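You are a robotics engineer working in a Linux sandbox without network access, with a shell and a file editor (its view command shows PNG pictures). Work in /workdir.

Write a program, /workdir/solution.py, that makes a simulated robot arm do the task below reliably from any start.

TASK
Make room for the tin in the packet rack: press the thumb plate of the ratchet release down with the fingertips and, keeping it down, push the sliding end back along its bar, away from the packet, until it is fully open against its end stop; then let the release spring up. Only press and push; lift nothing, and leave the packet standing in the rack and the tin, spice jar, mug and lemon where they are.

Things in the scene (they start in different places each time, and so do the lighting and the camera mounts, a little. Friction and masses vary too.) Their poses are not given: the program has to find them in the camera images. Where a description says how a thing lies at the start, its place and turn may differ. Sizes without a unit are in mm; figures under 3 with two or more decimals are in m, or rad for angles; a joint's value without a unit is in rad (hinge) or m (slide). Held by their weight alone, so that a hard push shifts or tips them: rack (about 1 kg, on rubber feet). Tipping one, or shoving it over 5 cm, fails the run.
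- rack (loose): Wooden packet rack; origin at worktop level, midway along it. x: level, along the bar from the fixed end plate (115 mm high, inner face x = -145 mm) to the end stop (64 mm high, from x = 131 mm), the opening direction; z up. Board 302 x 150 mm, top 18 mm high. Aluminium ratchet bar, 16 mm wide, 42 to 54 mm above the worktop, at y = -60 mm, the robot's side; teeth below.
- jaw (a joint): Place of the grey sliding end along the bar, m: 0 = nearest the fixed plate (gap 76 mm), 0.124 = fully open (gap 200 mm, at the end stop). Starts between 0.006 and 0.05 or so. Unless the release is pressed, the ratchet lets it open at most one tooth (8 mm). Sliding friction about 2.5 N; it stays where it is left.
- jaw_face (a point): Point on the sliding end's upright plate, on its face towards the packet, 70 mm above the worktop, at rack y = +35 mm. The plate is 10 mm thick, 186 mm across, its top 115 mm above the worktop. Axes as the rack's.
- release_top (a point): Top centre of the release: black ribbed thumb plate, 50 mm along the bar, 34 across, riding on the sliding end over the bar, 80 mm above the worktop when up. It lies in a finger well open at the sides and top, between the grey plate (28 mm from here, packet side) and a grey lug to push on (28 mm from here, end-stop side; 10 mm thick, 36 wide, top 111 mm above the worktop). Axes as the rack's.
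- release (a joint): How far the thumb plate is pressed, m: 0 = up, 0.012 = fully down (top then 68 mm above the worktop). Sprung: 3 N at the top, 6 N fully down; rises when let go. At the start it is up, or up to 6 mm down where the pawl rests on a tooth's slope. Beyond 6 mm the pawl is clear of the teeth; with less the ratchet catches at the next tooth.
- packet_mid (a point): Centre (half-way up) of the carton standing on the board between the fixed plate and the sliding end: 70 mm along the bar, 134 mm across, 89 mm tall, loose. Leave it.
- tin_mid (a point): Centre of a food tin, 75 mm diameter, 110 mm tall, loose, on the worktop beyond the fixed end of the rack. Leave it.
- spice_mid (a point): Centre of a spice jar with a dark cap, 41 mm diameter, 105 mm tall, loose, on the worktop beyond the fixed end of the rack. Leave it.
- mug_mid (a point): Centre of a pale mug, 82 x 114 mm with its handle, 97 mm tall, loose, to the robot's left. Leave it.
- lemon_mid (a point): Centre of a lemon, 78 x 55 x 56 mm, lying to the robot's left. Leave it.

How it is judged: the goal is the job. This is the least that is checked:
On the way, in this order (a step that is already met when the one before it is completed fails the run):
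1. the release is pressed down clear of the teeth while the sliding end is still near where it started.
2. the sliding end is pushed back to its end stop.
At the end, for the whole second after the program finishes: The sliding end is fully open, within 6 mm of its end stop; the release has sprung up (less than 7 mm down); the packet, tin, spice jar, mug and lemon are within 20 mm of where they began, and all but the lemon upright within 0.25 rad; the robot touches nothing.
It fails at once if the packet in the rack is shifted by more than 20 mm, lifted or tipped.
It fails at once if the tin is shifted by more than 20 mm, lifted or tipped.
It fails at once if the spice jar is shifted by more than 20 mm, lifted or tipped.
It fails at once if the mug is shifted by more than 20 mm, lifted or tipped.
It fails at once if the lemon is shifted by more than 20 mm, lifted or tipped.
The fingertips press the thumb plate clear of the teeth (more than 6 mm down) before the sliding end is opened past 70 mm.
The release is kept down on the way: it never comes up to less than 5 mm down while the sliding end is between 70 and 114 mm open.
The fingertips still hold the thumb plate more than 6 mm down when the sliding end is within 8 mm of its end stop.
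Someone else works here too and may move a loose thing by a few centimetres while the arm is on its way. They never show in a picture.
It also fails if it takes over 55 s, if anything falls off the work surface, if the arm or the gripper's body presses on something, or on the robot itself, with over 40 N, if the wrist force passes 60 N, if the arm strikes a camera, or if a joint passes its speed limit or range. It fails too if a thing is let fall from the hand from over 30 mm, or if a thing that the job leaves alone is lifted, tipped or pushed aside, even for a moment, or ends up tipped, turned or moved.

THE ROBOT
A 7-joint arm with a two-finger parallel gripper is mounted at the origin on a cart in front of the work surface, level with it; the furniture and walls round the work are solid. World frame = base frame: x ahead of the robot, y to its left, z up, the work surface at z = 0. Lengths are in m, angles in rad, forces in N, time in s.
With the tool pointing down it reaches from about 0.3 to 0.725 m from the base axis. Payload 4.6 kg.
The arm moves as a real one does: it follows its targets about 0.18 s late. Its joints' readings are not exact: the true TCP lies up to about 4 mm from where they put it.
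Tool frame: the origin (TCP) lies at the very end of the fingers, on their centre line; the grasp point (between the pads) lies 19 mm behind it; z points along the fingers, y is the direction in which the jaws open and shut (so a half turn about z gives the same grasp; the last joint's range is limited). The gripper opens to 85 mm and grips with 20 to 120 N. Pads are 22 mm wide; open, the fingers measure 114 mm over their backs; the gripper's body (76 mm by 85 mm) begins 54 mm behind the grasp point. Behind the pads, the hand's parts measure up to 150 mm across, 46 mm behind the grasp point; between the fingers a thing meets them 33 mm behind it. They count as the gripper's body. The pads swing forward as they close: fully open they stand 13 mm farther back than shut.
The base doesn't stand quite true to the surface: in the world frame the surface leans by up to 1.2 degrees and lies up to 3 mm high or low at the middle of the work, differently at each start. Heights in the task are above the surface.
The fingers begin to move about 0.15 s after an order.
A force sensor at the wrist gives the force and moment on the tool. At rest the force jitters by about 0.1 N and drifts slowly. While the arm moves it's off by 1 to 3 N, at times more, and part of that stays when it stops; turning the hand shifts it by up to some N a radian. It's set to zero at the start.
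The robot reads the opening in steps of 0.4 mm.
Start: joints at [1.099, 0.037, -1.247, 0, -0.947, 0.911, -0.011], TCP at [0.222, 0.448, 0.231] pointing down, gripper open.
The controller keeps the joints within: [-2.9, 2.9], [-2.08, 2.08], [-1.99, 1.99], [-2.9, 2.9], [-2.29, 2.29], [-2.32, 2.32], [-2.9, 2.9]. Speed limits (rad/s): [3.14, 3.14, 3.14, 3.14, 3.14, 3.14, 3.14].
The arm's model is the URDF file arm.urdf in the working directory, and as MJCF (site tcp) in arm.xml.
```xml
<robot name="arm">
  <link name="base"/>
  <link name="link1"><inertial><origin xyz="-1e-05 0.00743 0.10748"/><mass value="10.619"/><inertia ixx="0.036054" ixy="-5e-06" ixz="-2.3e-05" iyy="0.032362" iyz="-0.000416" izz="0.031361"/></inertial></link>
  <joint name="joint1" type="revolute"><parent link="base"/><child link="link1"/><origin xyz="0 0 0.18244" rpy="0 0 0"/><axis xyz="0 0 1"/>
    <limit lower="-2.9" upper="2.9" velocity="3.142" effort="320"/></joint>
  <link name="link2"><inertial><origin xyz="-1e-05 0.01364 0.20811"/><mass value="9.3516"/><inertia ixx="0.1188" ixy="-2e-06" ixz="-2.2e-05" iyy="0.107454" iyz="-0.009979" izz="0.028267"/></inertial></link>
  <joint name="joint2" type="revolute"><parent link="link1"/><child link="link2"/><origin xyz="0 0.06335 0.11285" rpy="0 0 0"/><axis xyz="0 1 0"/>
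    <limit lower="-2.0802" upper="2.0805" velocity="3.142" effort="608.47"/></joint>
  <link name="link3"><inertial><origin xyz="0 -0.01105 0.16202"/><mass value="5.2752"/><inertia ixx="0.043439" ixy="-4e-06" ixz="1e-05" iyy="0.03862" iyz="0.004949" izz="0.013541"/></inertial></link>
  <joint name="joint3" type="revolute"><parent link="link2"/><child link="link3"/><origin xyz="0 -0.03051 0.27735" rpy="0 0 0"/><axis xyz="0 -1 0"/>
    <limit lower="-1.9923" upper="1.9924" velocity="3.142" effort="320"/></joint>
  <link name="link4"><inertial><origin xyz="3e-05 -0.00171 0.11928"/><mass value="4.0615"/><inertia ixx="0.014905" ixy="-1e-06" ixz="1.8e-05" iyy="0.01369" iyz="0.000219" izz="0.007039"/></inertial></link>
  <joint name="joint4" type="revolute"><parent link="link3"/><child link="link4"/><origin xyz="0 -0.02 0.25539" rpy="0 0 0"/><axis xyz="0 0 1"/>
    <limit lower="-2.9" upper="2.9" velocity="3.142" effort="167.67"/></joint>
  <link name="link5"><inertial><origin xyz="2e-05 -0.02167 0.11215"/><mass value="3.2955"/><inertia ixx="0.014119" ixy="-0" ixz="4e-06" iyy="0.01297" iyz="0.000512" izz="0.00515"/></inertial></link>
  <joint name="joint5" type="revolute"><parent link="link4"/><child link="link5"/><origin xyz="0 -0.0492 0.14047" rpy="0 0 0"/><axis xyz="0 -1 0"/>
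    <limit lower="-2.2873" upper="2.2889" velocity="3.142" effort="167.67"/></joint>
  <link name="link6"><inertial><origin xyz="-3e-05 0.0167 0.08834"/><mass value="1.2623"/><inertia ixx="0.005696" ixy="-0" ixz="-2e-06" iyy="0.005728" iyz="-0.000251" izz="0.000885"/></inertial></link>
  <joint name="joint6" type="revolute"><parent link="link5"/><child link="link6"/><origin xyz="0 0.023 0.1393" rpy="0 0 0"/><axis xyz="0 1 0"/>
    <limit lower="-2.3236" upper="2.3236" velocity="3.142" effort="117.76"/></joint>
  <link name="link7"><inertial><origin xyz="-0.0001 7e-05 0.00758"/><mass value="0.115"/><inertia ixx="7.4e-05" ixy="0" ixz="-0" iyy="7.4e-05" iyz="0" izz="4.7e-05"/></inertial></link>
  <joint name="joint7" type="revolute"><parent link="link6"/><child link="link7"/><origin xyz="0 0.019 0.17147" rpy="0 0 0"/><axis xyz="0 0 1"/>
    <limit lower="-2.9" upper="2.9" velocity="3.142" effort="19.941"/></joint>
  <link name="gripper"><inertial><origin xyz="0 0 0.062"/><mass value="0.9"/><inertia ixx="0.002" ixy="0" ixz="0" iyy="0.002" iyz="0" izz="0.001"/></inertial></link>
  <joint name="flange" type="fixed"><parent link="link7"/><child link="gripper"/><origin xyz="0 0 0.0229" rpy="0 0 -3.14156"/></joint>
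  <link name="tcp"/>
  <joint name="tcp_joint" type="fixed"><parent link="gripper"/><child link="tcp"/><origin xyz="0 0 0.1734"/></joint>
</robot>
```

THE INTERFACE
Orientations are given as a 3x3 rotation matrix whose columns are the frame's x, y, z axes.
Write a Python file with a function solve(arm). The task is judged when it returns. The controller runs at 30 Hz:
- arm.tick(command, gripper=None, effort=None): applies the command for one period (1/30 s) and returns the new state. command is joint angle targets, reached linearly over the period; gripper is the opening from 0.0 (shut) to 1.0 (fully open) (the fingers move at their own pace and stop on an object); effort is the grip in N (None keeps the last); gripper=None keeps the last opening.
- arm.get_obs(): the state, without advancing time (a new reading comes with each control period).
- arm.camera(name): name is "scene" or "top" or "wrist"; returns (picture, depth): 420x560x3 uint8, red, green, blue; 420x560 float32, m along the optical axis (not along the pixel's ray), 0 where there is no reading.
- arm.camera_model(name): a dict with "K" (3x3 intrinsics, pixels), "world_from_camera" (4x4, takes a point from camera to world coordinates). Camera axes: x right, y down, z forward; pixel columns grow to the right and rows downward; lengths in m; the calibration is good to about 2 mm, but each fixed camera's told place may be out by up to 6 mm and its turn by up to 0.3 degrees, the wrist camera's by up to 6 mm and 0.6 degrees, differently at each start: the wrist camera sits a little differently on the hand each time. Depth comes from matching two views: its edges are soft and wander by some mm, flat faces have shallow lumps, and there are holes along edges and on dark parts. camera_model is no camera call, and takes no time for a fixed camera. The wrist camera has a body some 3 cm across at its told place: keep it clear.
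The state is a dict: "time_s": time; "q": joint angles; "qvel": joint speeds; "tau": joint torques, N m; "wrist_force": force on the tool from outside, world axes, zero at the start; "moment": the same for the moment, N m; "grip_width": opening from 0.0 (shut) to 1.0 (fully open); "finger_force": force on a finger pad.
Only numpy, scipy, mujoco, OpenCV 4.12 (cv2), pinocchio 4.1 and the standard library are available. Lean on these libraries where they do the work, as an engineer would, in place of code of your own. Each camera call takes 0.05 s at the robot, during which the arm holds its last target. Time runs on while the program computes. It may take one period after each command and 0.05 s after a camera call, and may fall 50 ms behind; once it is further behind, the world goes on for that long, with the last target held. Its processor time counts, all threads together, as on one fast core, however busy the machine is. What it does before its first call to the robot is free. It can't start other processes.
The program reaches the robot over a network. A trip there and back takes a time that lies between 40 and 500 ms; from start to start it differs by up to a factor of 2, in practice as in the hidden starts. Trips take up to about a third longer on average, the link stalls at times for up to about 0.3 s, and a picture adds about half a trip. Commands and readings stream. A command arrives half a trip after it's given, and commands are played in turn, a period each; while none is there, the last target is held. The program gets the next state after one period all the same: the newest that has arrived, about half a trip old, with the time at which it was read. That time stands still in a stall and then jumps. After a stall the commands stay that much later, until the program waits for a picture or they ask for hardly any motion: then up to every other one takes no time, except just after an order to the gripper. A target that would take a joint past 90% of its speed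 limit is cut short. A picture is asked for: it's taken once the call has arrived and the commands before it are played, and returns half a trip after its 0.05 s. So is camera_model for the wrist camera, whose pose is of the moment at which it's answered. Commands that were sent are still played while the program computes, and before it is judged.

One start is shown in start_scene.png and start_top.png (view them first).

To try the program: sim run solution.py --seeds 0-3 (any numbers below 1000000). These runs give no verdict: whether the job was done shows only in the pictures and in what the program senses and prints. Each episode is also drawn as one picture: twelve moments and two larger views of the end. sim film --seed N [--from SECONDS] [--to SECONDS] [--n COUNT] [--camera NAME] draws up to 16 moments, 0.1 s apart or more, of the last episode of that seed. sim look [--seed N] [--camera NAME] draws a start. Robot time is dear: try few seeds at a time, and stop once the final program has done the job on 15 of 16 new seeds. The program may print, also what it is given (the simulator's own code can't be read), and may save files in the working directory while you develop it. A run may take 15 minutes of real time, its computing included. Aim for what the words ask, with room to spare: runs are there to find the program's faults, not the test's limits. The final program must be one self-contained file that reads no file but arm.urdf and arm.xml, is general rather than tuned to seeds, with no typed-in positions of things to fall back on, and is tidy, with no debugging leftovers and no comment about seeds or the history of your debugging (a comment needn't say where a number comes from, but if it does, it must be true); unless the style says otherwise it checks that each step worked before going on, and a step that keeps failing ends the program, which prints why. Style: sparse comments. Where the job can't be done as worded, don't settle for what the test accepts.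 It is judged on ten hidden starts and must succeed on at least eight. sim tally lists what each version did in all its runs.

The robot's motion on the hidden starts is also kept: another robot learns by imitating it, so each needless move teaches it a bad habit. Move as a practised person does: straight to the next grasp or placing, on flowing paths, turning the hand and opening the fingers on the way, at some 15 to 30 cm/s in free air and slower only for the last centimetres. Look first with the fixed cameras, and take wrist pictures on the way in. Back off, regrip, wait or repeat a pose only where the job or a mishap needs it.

View /workdir/start_scene.png

View /workdir/start_top.png

```bash
cd /workdir; ls -la; cat arm.xml; sim --help; sim run --help; sim look --help; sim film --help; nproc
```

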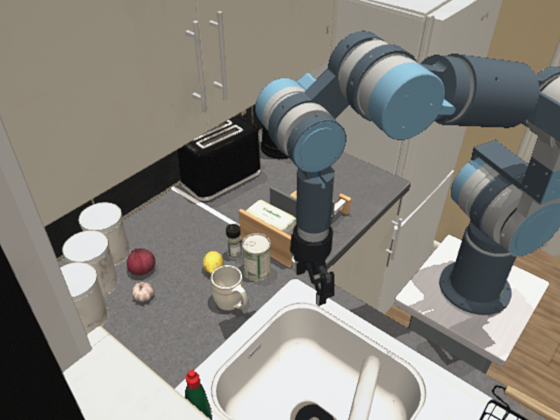

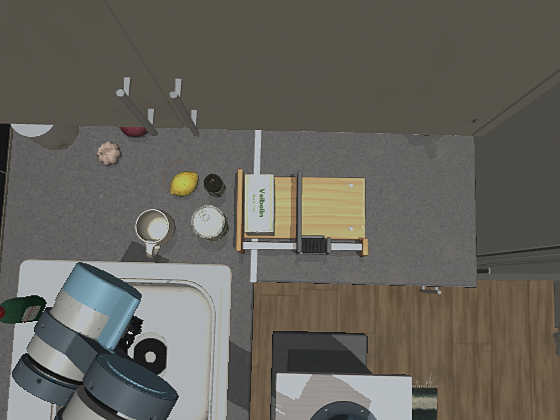

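```text
total 632
drwxr-xr-x  3 agent agent   4096 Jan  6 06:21 .
drwxr-xr-x 23 root  root    4096 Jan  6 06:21 ..
-rw-r--r--  1 agent agent   3485 Jan  1  1970 arm.urdf
-rw-r--r--  1 agent agent   2422 Jan  1  1970 arm.xml
drwxr-xr-x  2 agent agent   4096 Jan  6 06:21 pics
-rw-r--r--  1 agent agent 315533 Jan  1  1970 start_scene.png
-rw-r--r--  1 agent agent 303231 Jan  1  1970 start_top.png
<mujoco model="arm">
  <compiler angle="radian" eulerseq="XYZ"/>
  <worldbody>
    <body name="link1" pos="0 0 0.18244" euler="0 0 0">
      <joint name="joint1" axis="0 0 1" range="-2.9 2.9" armature="2.44"/>
      <inertial pos="-1e-05 0.00743 0.10748" mass="10.619" fullinertia="0.036054 0.032362 0.031361 -5e-06 -2.3e-05 -0.000416"/>
      <body name="link2" pos="0 0.06335 0.11285" euler="0 0 0">
        <joint name="joint2" axis="0 1 0" range="-2.0802 2.0805" armature="5.05"/>
        <inertial pos="-1e-05 0.01364 0.20811" mass="9.3516" fullinertia="0.1188 0.107454 0.028267 -2e-06 -2.2e-05 -0.009979"/>
        <body name="link3" pos="0 -0.03051 0.27735" euler="0 0 0">
          <joint name="joint3" axis="0 -1 0" range="-1.9923 1.9924" armature="2.29"/>
          <inertial pos="0 -0.01105 0.16202" mass="5.2752" fullinertia="0.043439 0.03862 0.013541 -4e-06 1e-05 0.004949"/>
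          <body name="link4" pos="0 -0.02 0.25539" euler="0 0 0">
            <joint name="joint4" axis="0 0 1" range="-2.9 2.9" armature="4.25"/>
            <inertial pos="3e-05 -0.00171 0.11928" mass="4.0615" fullinertia="0.014905 0.01369 0.007039 -1e-06 1.8e-05 0.000219"/>
            <body name="link5" pos="0 -0.0492 0.14047" euler="0 0 0">
              <joint name="joint5" axis="0 -1 0" range="-2.2873 2.2889" armature="2.46"/>
              <inertial pos="2e-05 -0.02167 0.11215" mass="3.2955" fullinertia="0.014119 0.01297 0.00515 -0 4e-06 0.000512"/>
              <body name="link6" pos="0 0.023 0.1393" euler="0 0 0">
                <joint name="joint6" axis="0 1 0" range="-2.3236 2.3236" armature="0.734"/>
                <inertial pos="-3e-05 0.0167 0.08834" mass="1.2623" fullinertia="0.005696 0.005728 0.000885 -0 -2e-06 -0.000251"/>
                <body name="link7" pos="0 0.019 0.17147" euler="0 0 0">
                  <joint name="joint7" axis="0 0 1" range="-2.9 2.9" armature="0.155"/>
                  <inertial pos="-0.0001 7e-05 0.00758" mass="0.115" fullinertia="7.4e-05 7.4e-05 4.7e-05 0 -0 0"/>
                  <body name="gripper" pos="0 0 0.0229" euler="0 0 -3.14156">
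                    <inertial pos="0 0 0.062" mass="0.9" diaginertia="0.002 0.002 0.001"/>
                    <site name="tcp" pos="0 0 0.1734"/>
                  </body>
                </body>
              </body>
            </body>
          </body>
        </body>
      </body>
    </body>
  </worldbody>
</mujoco>usage: sim [-h] {run,look,film,tally} ...

positional arguments:
  {run,look,film,tally}

options:
  -h, --help            show this help message and exit
usage: sim run [-h] [--seeds SEEDS] [--film] program

positional arguments:
  program

options:
  -h, --help     show this help message and exit
  --seeds SEEDS
  --film
usage: sim look [-h] [--seed SEED] [--camera CAMERA]

options:
  -h, --help       show this help message and exit
  --seed SEED
  --camera CAMERA
usage: sim film [-h] [--seed SEED] [--from START] [--to STOP] [--n N]
                [--camera CAMERA]

options:
  -h, --help       show this help message and exit
  --seed SEED
  --from START
  --to STOP
  --n N
  --camera CAMERA
4
```

```bash
cd /workdir; mkdir -p data; cat > cap.py <<'E'
import numpy as np, pickle, time, os
def solve(arm):
    d={}
    print(arm.get_obs())
    for n in ("top","scene","wrist"):
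        d[n]=(arm.camera(n),arm.camera_model(n)); print(n,arm.get_obs()['time_s'])
    d['obs']=arm.get_obs()
    print(d['top'][1],d['scene'][1],d['wrist'][1])
    k=len([f for f in os.listdir('data') if f.startswith('cap')])
    pickle.dump(d,open(f'data/cap{k}_{os.getpid()}.pkl','wb'))
E
sim run cap.py --seeds 0-3; ls data pics; sim look --seed 1 --camera wrist
```

```text
seed 0: ran (2.58 s)
  peaks (forces smoothed over 0.04 s; joint_speed as a share of its limit): {'wrist_N': 0.03, 'joint_speed': 0.0}
  printed:
    {'time_s': 0.0, 'q': array([ 1.09870030e+00,  3.71204235e-02, -1.24721005e+00,  5.94859196e-05,
           -9.47186936e-01,  9.10693474e-01, -1.12977849e-02]), 'qvel': array([-1.06311450e-03, -1.35752340e-03, -8.42394406e-04,  9.36932794e-05,
            9.91673285e-04,  1.98723333e-03,  4.96259386e-04]), 'tau': array([-2.33938061e-01, -5.62351926e+01,  4.83280731e+01, -2.44694291e+00,
            5.23921847e+00,  3.12589766e-02,  1.83154537e-02]), 'wrist_force': array([0., 0., 0.]), 'moment': array([-0.00178847, -0.00115685, -0.00269015]), 'finger_force': 0.0, 'grip_width': 0.9989929742388759}
    top 0.25
    scene 0.575
    wrist 1.1833
    {'K': array([[568.05383511,   0.        , 281.33232714],
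           [  0.        , 568.05383511, 204.5766254 ],
           [  0.        ,   0.        ,   1.        ]]), 'world_from_camera': array([[ 2.63268482e-03, -9.90388148e-01,  1.38290944e-01,
             3.82968807e-01],
           [-9.99955706e-01, -1.35762907e-03,  9.31361392e-03,
             1.75820123e-01],
           [-9.03634503e-03, -1.38309338e-01, -9.90347854e-01,
             1.38180892e+00],
           [ 0.00000000e+00,  0.00000000e+00,  0.00000000e+00,
             1.00000000e+00]])} {'K': array([[522.16348535,   0.        , 278.12619493],
           [  0.        , 522.16348535, 211.95237797],
           [  0.        ,   0.        ,   1.        ]]), 'world_from_camera': array([[-0.79419899, -0.39163978,  0.46461408, -0.15250111],
           [-0.60709649,  0.54424966, -0.57898719,  1.00801964],
           [-0.02611164, -0.74189662, -0.67000567,  1.05760165],
           [ 0.        ,  0.        ,  0.        ,  1.        ]])} {'K': array([[307.20327282,   0.        , 278.90717649],
           [  0.        , 307.20327282, 207.37431976],
           [  0.        ,   0.        ,   1.        ]]), 'world_from_camera': array([[ 0.89608553, -0.42825564, -0.11673828,  0.23912867],
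           [-0.44388026, -0.86393662, -0.23787356,  0.51571456],
           [ 0.00101622,  0.26497287, -0.96425533,  0.37387381],
           [ 0.        ,  0.        ,  0.        ,  1.        ]])}
seed 1: ran (2.75 s, 0.18 s of it while the program computed)
  peaks (forces smoothed over 0.04 s; joint_speed as a share of its limit): {'wrist_N': 0.04, 'joint_speed': 0.0}
  printed:
    {'time_s': 0.0, 'q': array([ 1.09870645e+00,  3.71797794e-02, -1.24703408e+00,  5.94694068e-05,
           -9.47190908e-01,  9.10699596e-01, -1.13004384e-02]), 'qvel': array([-1.14003702e-03, -7.78796054e-05,  2.56934758e-03,  1.06640851e-03,
            2.68032160e-04,  1.14787421e-03,  4.42162293e-04]), 'tau': array([-8.25669046e-01, -4.98540576e+01,  5.26061414e+01, -3.06318725e+00,
            7.22200843e+00, -2.55888279e-02,  1.79990502e-02]), 'wrist_force': array([0., 0., 0.]), 'moment': array([ 0.00265466, -0.00607375,  0.00179698]), 'finger_force': 0.0, 'grip_width': 0.9989929742388759}
    top 0.4167
    scene 0.7917
    wrist 1.3417
    {'K': array([[568.05383511,   0.        , 281.33232714],
           [  0.        , 568.05383511, 204.5766254 ],
           [  0.        ,   0.        ,   1.        ]]), 'world_from_camera': array([[-0.01910854, -0.99502686,  0.09775686,  0.40504925],
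           [-0.99979999,  0.01843935, -0.00774439,  0.18201755],
           [ 0.0059033 , -0.0978853 , -0.99518019,  1.37699463],
           [ 0.        ,  0.        ,  0.        ,  1.        ]])} {'K': array([[522.16348535,   0.        , 278.12619493],
           [  0.        , 522.16348535, 211.95237797],
           [  0.        ,   0.        ,   1.        ]]), 'world_from_camera': array([[-0.76755424, -0.43465795,  0.4710976 , -0.11925466],
           [-0.6409187 ,  0.50994297, -0.57374331,  1.03927672],
           [ 0.00914918, -0.74231437, -0.6699893 ,  1.05820299],
           [ 0.        ,  0.        ,  0.        ,  1.        ]])} {'K': array([[307.20327282,   0.        , 278.90717649],
           [  0.        , 307.20327282, 207.37431976],
           [  0.        ,   0.        ,   1.        ]]), 'world_from_camera': array([[ 0.89608748, -0.4282849 , -0.1166159 ,  0.23918226],
           [-0.44387632, -0.86400462, -0.23763379,  0.51582322],
           [ 0.00101828,  0.2647037 , -0.96432926,  0.37397095],
           [ 0.        ,  0.        ,  0.        ,  1.        ]])}
seed 2: ran (2.68 s)
  peaks (forces smoothed over 0.04 s; joint_speed as a share of its limit): {'wrist_N': 0.04, 'joint_speed': 0.0}
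  printed:
    {'time_s': 0.0, 'q': array([ 1.09870250e+00,  3.71165645e-02, -1.24703475e+00,  5.89502784e-05,
           -9.47186097e-01,  9.10697667e-01, -1.12998001e-02]), 'qvel': array([ 7.18857051e-04, -6.53570124e-04,  1.94726351e-03, -8.21951618e-04,
           -9.43162791e-05,  3.75028285e-04,  2.14757656e-04]), 'tau': array([-9.05906410e-02, -5.64950158e+01,  5.26814172e+01, -2.99053586e+00,
            6.97960807e+00,  4.68498457e-02, -3.21169498e-03]), 'wrist_force': array([0., 0., 0.]), 'moment': array([ 0.00066857,  0.00348796, -0.00189967]), 'finger_force': 0.0, 'grip_width': 0.9989929742388759}
    top 0.2667
    scene 0.65
    wrist 1.2667
    {'K': array([[568.05383511,   0.        , 281.33232714],
           [  0.        , 568.05383511, 204.5766254 ],
           [  0.        ,   0.        ,   1.        ]]), 'world_from_camera': array([[-0.02916625, -0.98996217,  0.13829043,  0.36360244],
           [-0.99936006,  0.03174568,  0.01648299,  0.15352235],
           [-0.02070766, -0.13772118, -0.99025455,  1.40195254],
           [ 0.        ,  0.        ,  0.        ,  1.        ]])} {'K': array([[522.16348535,   0.        , 278.12619493],
           [  0.        , 522.16348535, 211.95237797],
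           [  0.        ,   0.        ,   1.        ]]), 'world_from_camera': array([[-0.77231229, -0.42044775,  0.47619052, -0.16125817],
           [-0.63515698,  0.52343917, -0.56796747,  1.00475616],
           [-0.01045613, -0.74110399, -0.67130883,  1.06244775],
           [ 0.        ,  0.        ,  0.        ,  1.        ]])} {'K': array([[307.20327282,   0.        , 278.90717649],
           [  0.        , 307.20327282, 207.37431976],
           [  0.        ,   0.        ,   1.        ]]), 'world_from_camera': array([[ 0.89608481, -0.42831116, -0.11653997,  0.23917333],
           [-0.4438817 , -0.8640427 , -0.23748525,  0.51581277],
           [ 0.00102207,  0.26453689, -0.96437503,  0.37406566],
           [ 0.        ,  0.        ,  0.        ,  1.        ]])}
seed 3: ran (3.18 s)
  peaks (forces smoothed over 0.04 s; joint_speed as a share of its limit): {'wrist_N': 0.05, 'joint_speed': 0.0}
  printed:
    {'time_s': 0.0, 'q': array([ 1.09869424e+00,  3.71179092e-02, -1.24721230e+00,  5.53488978e-05,
           -9.47182965e-01,  9.10695768e-01, -1.12992465e-02]), 'qvel': array([ 9.24705155e-05, -1.46519096e-04, -3.99653988e-04, -6.75260167e-04,
           -2.71621538e-04, -1.29764306e-03,  9.31050601e-05]), 'tau': array([ 8.54619846e-01, -5.65111319e+01,  4.83330551e+01, -2.28880705e+00,
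            6.97424678e+00,  5.95030083e-02,  2.21835903e-02]), 'wrist_force': array([0., 0., 0.]), 'moment': array([-0.00176679, -0.00245616, -0.0037559 ]), 'finger_force': 0.0, 'grip_width': 0.9989929742388759}
    top 0.3667
    scene 0.8667
    wrist 1.7
    {'K': array([[568.05383511,   0.        , 281.33232714],
           [  0.        , 568.05383511, 204.5766254 ],
           [  0.        ,   0.        ,   1.        ]]), 'world_from_camera': array([[-0.0122889 , -0.98989116,  0.14129571,  0.35608677],
           [-0.99987312,  0.01359733,  0.00829847,  0.16452601],
           [-0.01013583, -0.14117581, -0.98993265,  1.39220576],
           [ 0.        ,  0.        ,  0.        ,  1.        ]])} {'K': array([[522.16348535,   0.        , 278.12619493],
           [  0.        , 522.16348535, 211.95237797],
           [  0.        ,   0.        ,   1.        ]]), 'world_from_camera': array([[-7.60762242e-01, -4.25349609e-01,  4.90222930e-01,
            -1.68869163e-01],
           [-6.49029864e-01,  4.99763897e-01, -5.73581976e-01,
             1.02505618e+00],
           [-1.02285258e-03, -7.54528832e-01, -6.56266102e-01,
             1.04657251e+00],
           [ 0.00000000e+00,  0.00000000e+00,  0.00000000e+00,
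             1.00000000e+00]])} {'K': array([[307.20327282,   0.        , 278.90717649],
           [  0.        , 307.20327282, 207.37431976],
           [  0.        ,   0.        ,   1.        ]]), 'world_from_camera': array([[ 0.89608148, -0.42828285, -0.11666951,  0.23915397],
           [-0.44388842, -0.86396885, -0.23774124,  0.51575605],
           [ 0.00102167,  0.26482377, -0.96429629,  0.37390153],
           [ 0.        ,  0.        ,  0.        ,  1.        ]])}
4 run
data:
cap0_941.pkl
cap1_945.pkl
cap2_939.pkl
cap3_944.pkl

pics:
picture: /workdir/pics/look_1.png
```

```bash
cd /workdir; cat > v.py <<'E'
import pickle,glob,numpy as np,cv2
rows=[]
for f in sorted(glob.glob('data/cap*')):
    d=pickle.load(open(f,'rb'))
    (im,dep),m=d['top'];K=m['K'];T=m['world_from_camera']
    v,u=np.indices(dep.shape)
    P=np.stack([(u-K[0,2])/K[0,0]*dep,(v-K[1,2])/K[1,1]*dep,dep],-1)@T[:3,:3].T+T[:3,3]
    z=cv2.applyColorMap(np.clip((P[...,2]+.01)/.14*255,0,255).astype('u1'),cv2.COLORMAP_TURBO); z[dep==0]=0
    s=np.s_[130:310,130:430]
    rows.append(cv2.resize(np.hstack([im[s][...,::-1],z[s]]),None,fx=2.5,fy=2.5,interpolation=cv2.INTER_NEAREST))
cv2.imwrite('pics/a.png',np.vstack(rows))
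E
python v.py
```

View /workdir/pics/a.png

View /workdir/pics/look_1.png

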